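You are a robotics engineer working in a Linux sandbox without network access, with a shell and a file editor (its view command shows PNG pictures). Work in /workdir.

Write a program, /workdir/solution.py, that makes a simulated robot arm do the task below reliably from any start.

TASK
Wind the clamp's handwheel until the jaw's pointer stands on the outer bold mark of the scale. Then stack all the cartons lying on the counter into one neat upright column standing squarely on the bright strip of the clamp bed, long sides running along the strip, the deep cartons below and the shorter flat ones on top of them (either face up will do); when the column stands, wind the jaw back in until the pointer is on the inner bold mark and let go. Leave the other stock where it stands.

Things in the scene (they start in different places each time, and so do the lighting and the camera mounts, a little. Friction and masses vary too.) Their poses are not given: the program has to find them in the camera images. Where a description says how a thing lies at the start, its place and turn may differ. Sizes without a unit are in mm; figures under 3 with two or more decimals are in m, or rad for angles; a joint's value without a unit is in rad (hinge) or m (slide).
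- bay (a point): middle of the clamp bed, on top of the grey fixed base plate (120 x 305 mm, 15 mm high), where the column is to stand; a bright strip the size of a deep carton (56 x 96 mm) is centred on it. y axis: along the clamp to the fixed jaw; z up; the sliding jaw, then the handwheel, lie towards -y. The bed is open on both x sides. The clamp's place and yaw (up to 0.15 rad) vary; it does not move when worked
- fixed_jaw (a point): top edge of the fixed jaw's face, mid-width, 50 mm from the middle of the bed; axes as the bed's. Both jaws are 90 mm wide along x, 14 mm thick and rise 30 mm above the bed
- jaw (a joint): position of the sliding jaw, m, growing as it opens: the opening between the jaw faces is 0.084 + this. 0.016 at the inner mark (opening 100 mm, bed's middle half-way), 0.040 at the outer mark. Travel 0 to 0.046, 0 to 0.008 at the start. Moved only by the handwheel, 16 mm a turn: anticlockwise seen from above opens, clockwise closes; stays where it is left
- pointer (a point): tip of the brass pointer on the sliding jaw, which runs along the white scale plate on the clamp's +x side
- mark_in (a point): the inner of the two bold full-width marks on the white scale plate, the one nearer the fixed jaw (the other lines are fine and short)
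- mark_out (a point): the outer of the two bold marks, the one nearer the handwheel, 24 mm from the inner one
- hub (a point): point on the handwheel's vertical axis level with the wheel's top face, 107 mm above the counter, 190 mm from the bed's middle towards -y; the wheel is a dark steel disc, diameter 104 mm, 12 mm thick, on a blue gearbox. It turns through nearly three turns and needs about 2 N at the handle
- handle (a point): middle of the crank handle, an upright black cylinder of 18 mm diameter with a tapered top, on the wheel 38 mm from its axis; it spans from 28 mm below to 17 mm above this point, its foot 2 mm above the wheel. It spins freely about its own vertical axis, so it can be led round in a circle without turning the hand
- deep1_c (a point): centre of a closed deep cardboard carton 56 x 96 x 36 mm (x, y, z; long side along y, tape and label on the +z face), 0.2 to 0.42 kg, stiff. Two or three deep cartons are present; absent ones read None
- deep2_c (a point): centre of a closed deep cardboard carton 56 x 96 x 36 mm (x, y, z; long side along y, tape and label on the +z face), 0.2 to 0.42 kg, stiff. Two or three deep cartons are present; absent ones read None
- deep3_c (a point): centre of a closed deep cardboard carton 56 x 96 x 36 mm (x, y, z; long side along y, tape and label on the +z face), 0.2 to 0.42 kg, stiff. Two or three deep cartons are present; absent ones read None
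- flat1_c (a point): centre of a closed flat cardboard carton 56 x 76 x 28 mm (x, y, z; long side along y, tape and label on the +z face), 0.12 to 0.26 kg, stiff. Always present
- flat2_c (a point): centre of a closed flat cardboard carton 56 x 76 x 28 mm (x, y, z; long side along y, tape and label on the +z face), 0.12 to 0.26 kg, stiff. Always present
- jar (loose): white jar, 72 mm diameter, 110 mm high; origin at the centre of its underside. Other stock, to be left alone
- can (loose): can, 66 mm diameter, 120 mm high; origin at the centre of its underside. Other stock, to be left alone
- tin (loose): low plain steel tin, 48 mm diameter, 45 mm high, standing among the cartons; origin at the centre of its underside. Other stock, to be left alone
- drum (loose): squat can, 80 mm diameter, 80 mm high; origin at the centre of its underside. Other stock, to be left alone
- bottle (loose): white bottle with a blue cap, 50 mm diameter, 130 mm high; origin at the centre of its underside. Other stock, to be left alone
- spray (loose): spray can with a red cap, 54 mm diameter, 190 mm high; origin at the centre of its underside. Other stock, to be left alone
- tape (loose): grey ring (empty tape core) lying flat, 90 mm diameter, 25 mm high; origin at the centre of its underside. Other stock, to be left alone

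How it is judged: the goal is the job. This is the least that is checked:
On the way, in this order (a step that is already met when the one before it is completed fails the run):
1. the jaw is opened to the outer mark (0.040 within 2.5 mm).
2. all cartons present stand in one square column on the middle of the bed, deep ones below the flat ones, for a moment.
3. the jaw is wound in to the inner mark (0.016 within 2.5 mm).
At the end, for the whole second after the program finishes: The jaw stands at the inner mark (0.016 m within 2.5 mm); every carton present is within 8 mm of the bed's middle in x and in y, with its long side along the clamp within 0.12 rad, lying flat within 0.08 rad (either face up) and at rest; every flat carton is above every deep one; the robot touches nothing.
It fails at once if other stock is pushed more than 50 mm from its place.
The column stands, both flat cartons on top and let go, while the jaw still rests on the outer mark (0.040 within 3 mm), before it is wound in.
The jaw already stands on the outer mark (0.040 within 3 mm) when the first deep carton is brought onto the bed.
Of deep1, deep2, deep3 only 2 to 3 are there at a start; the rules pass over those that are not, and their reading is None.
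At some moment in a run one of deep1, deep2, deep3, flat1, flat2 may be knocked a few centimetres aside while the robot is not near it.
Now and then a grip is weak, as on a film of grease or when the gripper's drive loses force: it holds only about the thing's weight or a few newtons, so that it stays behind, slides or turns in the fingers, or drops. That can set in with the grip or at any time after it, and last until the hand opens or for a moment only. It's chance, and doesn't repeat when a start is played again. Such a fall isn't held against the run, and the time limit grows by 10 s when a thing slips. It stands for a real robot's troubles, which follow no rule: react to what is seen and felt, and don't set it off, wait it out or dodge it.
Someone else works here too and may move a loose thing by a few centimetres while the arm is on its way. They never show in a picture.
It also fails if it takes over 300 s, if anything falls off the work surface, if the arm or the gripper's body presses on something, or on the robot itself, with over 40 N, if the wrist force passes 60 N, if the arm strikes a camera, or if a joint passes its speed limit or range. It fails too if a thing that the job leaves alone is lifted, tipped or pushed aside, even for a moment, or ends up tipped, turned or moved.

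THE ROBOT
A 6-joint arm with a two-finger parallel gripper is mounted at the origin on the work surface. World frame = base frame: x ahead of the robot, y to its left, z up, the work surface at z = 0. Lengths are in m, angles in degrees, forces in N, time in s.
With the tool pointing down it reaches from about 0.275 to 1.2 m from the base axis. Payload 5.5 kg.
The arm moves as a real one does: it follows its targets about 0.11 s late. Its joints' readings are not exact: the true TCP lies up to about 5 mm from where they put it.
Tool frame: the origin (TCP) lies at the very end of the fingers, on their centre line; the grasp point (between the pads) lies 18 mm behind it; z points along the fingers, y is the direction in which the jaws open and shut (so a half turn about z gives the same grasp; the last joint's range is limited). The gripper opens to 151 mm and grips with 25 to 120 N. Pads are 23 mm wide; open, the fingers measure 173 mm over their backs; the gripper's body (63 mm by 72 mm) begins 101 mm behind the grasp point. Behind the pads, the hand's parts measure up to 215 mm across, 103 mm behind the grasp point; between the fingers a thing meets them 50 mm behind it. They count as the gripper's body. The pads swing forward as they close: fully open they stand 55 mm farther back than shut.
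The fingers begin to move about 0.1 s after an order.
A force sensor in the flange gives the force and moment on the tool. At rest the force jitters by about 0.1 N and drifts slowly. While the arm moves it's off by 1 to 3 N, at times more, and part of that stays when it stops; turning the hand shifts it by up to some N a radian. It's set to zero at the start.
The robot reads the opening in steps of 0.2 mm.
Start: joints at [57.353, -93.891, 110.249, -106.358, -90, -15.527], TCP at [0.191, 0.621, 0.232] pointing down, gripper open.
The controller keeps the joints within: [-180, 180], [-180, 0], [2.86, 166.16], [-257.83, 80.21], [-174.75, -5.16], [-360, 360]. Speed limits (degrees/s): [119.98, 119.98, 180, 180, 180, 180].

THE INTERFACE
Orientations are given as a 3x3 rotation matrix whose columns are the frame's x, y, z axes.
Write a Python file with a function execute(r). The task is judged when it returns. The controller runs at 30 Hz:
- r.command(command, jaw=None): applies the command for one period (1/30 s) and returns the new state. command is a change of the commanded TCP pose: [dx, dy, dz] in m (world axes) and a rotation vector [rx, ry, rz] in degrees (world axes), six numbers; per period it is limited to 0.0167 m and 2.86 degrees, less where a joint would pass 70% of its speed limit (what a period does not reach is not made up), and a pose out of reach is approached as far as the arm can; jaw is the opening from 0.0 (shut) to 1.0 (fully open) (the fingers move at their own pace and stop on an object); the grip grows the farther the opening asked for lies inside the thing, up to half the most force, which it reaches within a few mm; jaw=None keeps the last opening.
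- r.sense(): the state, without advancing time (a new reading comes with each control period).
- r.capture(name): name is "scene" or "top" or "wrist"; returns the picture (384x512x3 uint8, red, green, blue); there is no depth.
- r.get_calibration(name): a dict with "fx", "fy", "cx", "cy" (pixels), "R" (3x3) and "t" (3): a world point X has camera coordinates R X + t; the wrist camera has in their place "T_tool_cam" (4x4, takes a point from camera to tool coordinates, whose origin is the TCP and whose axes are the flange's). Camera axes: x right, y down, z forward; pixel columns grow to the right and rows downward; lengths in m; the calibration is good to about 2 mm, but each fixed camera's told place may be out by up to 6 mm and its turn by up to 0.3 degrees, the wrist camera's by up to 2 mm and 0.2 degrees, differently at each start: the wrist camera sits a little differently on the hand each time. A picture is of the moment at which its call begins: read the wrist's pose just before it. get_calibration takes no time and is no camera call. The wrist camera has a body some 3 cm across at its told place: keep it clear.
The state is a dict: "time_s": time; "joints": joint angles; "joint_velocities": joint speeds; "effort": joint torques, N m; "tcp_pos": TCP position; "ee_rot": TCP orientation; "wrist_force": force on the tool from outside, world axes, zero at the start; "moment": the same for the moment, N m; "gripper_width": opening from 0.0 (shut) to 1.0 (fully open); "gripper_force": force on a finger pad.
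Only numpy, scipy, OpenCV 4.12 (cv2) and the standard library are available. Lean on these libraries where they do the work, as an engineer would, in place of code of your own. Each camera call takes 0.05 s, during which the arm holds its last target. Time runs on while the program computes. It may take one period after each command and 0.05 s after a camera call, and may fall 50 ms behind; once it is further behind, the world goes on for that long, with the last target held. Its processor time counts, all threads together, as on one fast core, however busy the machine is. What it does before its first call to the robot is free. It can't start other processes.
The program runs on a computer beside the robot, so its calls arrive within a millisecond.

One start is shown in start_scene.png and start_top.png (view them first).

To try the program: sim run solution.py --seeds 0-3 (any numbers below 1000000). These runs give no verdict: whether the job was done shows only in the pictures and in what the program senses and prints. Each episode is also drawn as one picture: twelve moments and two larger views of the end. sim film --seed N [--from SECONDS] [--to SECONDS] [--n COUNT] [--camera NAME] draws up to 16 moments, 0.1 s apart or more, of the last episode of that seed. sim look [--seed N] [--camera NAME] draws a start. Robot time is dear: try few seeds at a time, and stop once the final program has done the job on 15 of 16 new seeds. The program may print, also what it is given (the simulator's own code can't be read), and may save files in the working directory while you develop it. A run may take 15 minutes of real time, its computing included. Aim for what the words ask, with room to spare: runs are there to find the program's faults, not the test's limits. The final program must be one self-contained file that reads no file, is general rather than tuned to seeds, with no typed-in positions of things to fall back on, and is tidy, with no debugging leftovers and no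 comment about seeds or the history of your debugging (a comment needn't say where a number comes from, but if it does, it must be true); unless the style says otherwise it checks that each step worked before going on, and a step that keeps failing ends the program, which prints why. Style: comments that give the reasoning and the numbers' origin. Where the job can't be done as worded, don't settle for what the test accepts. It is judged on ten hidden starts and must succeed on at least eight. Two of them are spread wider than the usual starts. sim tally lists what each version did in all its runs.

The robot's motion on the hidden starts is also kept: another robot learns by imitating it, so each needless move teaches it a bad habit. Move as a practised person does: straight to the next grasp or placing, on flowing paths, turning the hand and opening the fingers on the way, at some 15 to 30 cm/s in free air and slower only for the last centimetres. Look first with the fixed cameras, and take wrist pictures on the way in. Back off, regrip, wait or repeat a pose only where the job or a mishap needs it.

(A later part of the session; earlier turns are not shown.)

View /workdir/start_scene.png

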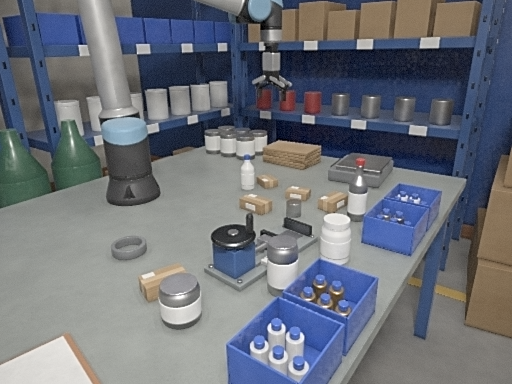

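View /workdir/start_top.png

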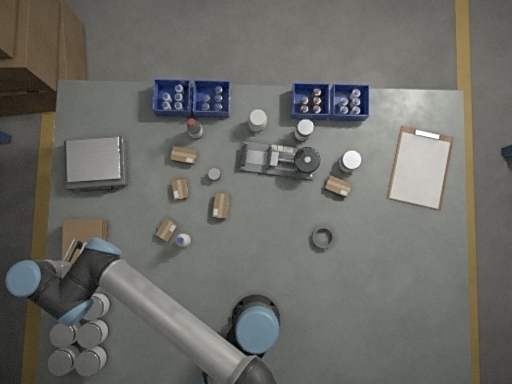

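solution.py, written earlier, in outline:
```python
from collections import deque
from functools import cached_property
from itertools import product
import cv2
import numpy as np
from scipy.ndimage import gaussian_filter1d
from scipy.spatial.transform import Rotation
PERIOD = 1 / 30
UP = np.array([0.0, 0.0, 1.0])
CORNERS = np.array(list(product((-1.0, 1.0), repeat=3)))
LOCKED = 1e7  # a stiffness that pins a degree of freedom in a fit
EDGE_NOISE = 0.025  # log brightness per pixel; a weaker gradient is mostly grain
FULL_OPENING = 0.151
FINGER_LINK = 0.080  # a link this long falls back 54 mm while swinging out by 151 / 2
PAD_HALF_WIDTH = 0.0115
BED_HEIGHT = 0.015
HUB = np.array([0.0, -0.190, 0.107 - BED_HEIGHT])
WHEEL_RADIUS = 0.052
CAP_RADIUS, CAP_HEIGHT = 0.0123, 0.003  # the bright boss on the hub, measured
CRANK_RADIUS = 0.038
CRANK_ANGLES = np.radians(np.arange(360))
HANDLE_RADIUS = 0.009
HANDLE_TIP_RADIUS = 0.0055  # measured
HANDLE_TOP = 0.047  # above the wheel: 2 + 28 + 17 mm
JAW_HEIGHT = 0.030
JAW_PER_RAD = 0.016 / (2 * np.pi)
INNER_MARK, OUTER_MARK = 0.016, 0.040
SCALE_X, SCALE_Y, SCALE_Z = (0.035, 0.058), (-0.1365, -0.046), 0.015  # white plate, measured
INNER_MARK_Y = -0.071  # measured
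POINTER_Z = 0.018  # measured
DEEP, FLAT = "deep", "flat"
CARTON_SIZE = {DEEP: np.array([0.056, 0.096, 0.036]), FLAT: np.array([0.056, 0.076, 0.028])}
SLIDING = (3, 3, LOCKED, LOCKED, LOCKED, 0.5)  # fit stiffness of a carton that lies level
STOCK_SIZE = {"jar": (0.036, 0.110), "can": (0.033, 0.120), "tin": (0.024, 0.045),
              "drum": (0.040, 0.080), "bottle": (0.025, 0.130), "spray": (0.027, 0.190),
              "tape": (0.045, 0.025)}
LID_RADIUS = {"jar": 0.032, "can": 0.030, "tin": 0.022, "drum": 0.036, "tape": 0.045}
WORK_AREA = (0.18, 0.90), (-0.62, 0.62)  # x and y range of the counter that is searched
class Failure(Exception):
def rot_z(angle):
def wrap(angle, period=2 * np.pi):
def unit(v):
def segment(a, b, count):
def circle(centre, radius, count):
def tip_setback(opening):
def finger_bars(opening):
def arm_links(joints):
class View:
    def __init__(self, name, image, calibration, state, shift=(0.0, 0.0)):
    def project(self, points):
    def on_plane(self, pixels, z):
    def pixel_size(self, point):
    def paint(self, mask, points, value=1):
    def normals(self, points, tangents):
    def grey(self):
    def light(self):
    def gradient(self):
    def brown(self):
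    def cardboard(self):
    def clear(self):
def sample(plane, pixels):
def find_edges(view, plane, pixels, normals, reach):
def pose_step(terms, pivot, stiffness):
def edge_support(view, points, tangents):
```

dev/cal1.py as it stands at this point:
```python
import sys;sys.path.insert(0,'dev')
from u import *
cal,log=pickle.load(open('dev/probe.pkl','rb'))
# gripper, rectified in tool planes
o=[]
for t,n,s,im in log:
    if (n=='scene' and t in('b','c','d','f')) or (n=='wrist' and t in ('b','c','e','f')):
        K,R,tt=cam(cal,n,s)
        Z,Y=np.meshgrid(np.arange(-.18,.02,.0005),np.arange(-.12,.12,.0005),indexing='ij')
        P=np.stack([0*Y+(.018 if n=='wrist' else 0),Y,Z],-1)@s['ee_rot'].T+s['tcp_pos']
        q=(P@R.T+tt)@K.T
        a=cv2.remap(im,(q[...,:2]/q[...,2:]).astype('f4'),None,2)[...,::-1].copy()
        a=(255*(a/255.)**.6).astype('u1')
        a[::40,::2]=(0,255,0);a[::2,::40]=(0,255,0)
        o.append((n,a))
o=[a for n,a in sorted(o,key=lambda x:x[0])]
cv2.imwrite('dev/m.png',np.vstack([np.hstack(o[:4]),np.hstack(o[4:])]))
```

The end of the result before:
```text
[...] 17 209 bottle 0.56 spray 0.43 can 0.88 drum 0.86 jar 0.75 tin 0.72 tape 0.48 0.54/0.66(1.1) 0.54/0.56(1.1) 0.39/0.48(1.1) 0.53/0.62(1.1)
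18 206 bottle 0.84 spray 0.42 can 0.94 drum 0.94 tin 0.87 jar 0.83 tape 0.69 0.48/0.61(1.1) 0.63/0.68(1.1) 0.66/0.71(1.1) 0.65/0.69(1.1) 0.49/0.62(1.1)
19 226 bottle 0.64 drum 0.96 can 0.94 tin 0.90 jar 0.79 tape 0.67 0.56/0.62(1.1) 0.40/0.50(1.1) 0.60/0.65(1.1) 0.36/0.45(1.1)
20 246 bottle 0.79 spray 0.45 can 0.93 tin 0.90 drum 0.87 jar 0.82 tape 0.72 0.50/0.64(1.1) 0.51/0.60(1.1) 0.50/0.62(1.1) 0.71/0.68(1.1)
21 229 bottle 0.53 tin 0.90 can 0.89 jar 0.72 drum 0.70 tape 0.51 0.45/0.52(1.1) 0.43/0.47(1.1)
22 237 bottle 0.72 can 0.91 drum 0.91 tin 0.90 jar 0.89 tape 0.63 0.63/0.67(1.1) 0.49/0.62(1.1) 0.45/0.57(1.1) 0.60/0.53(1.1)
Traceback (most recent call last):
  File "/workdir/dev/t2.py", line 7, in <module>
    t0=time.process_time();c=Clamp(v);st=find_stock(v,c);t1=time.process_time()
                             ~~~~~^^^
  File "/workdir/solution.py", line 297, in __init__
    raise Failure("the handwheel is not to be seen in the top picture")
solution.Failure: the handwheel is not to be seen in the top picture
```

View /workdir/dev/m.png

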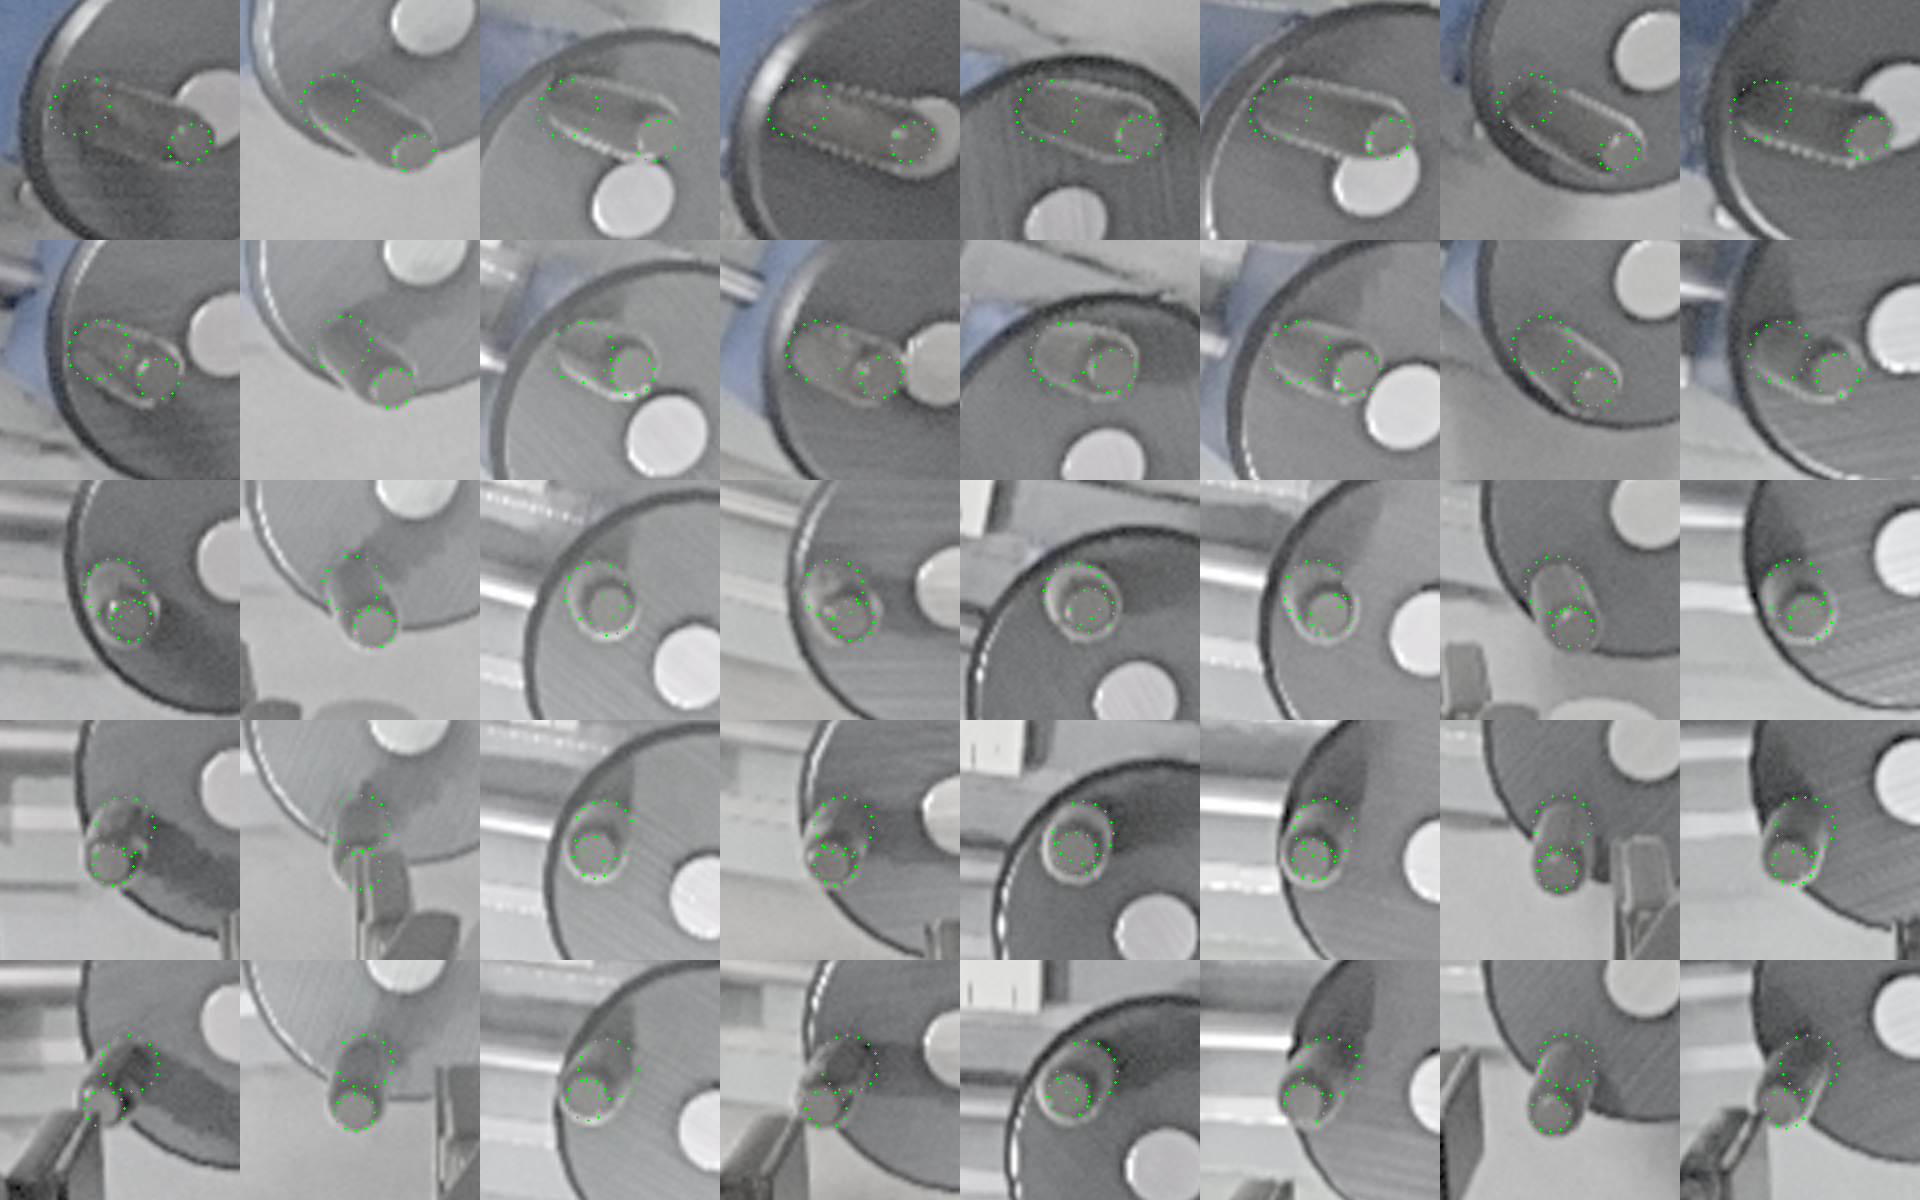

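```bash
cd /workdir; for s in $(seq 24 79); do p=$(sim look --seed $s --camera top | sed 's/picture: //'); mv $p dev/looks/top_$s.png; done; cat > dev/t3.py <<'E'
import sys,pickle,time;sys.path[:0]=['.','dev']
from solution import *
cal,log=pickle.load(open('dev/probe.pkl','rb'));o=[]
for n,sd in (('top',21),('top',23),('scene',21),('wrist',0)):
    im=cv2.imread(f'dev/looks/{n}_{sd}.png')[...,::-1].copy() if sd else log[3][3]
    v=View(n,im,cal[n],log[0][2])
    a=[v.image[...,::-1],cv2.applyColorMap(np.clip(v.brown*850,0,255).astype('u1'),cv2.COLORMAP_JET),np.dstack([v.cardboard*255]*3)]
    o.append(np.hstack([cv2.resize(x[80:300,100:420],None,fx=2,fy=2,interpolation=0) for x in a]))
    print(np.percentile(v.brown[80:300,100:400][v.cardboard[80:300,100:400]>0],[10,50,90]))
cv2.imwrite('dev/m.png',np.vstack(o))
E
python3 dev/t3.py
```

View /workdir/dev/m.png

```text
[0.10215859 0.10965629 0.12312041]
[0.10543104 0.12275803 0.141059  ]
[0.11692475 0.15509132 0.18582351]
[0.12348977 0.15886505 0.18231294]
```

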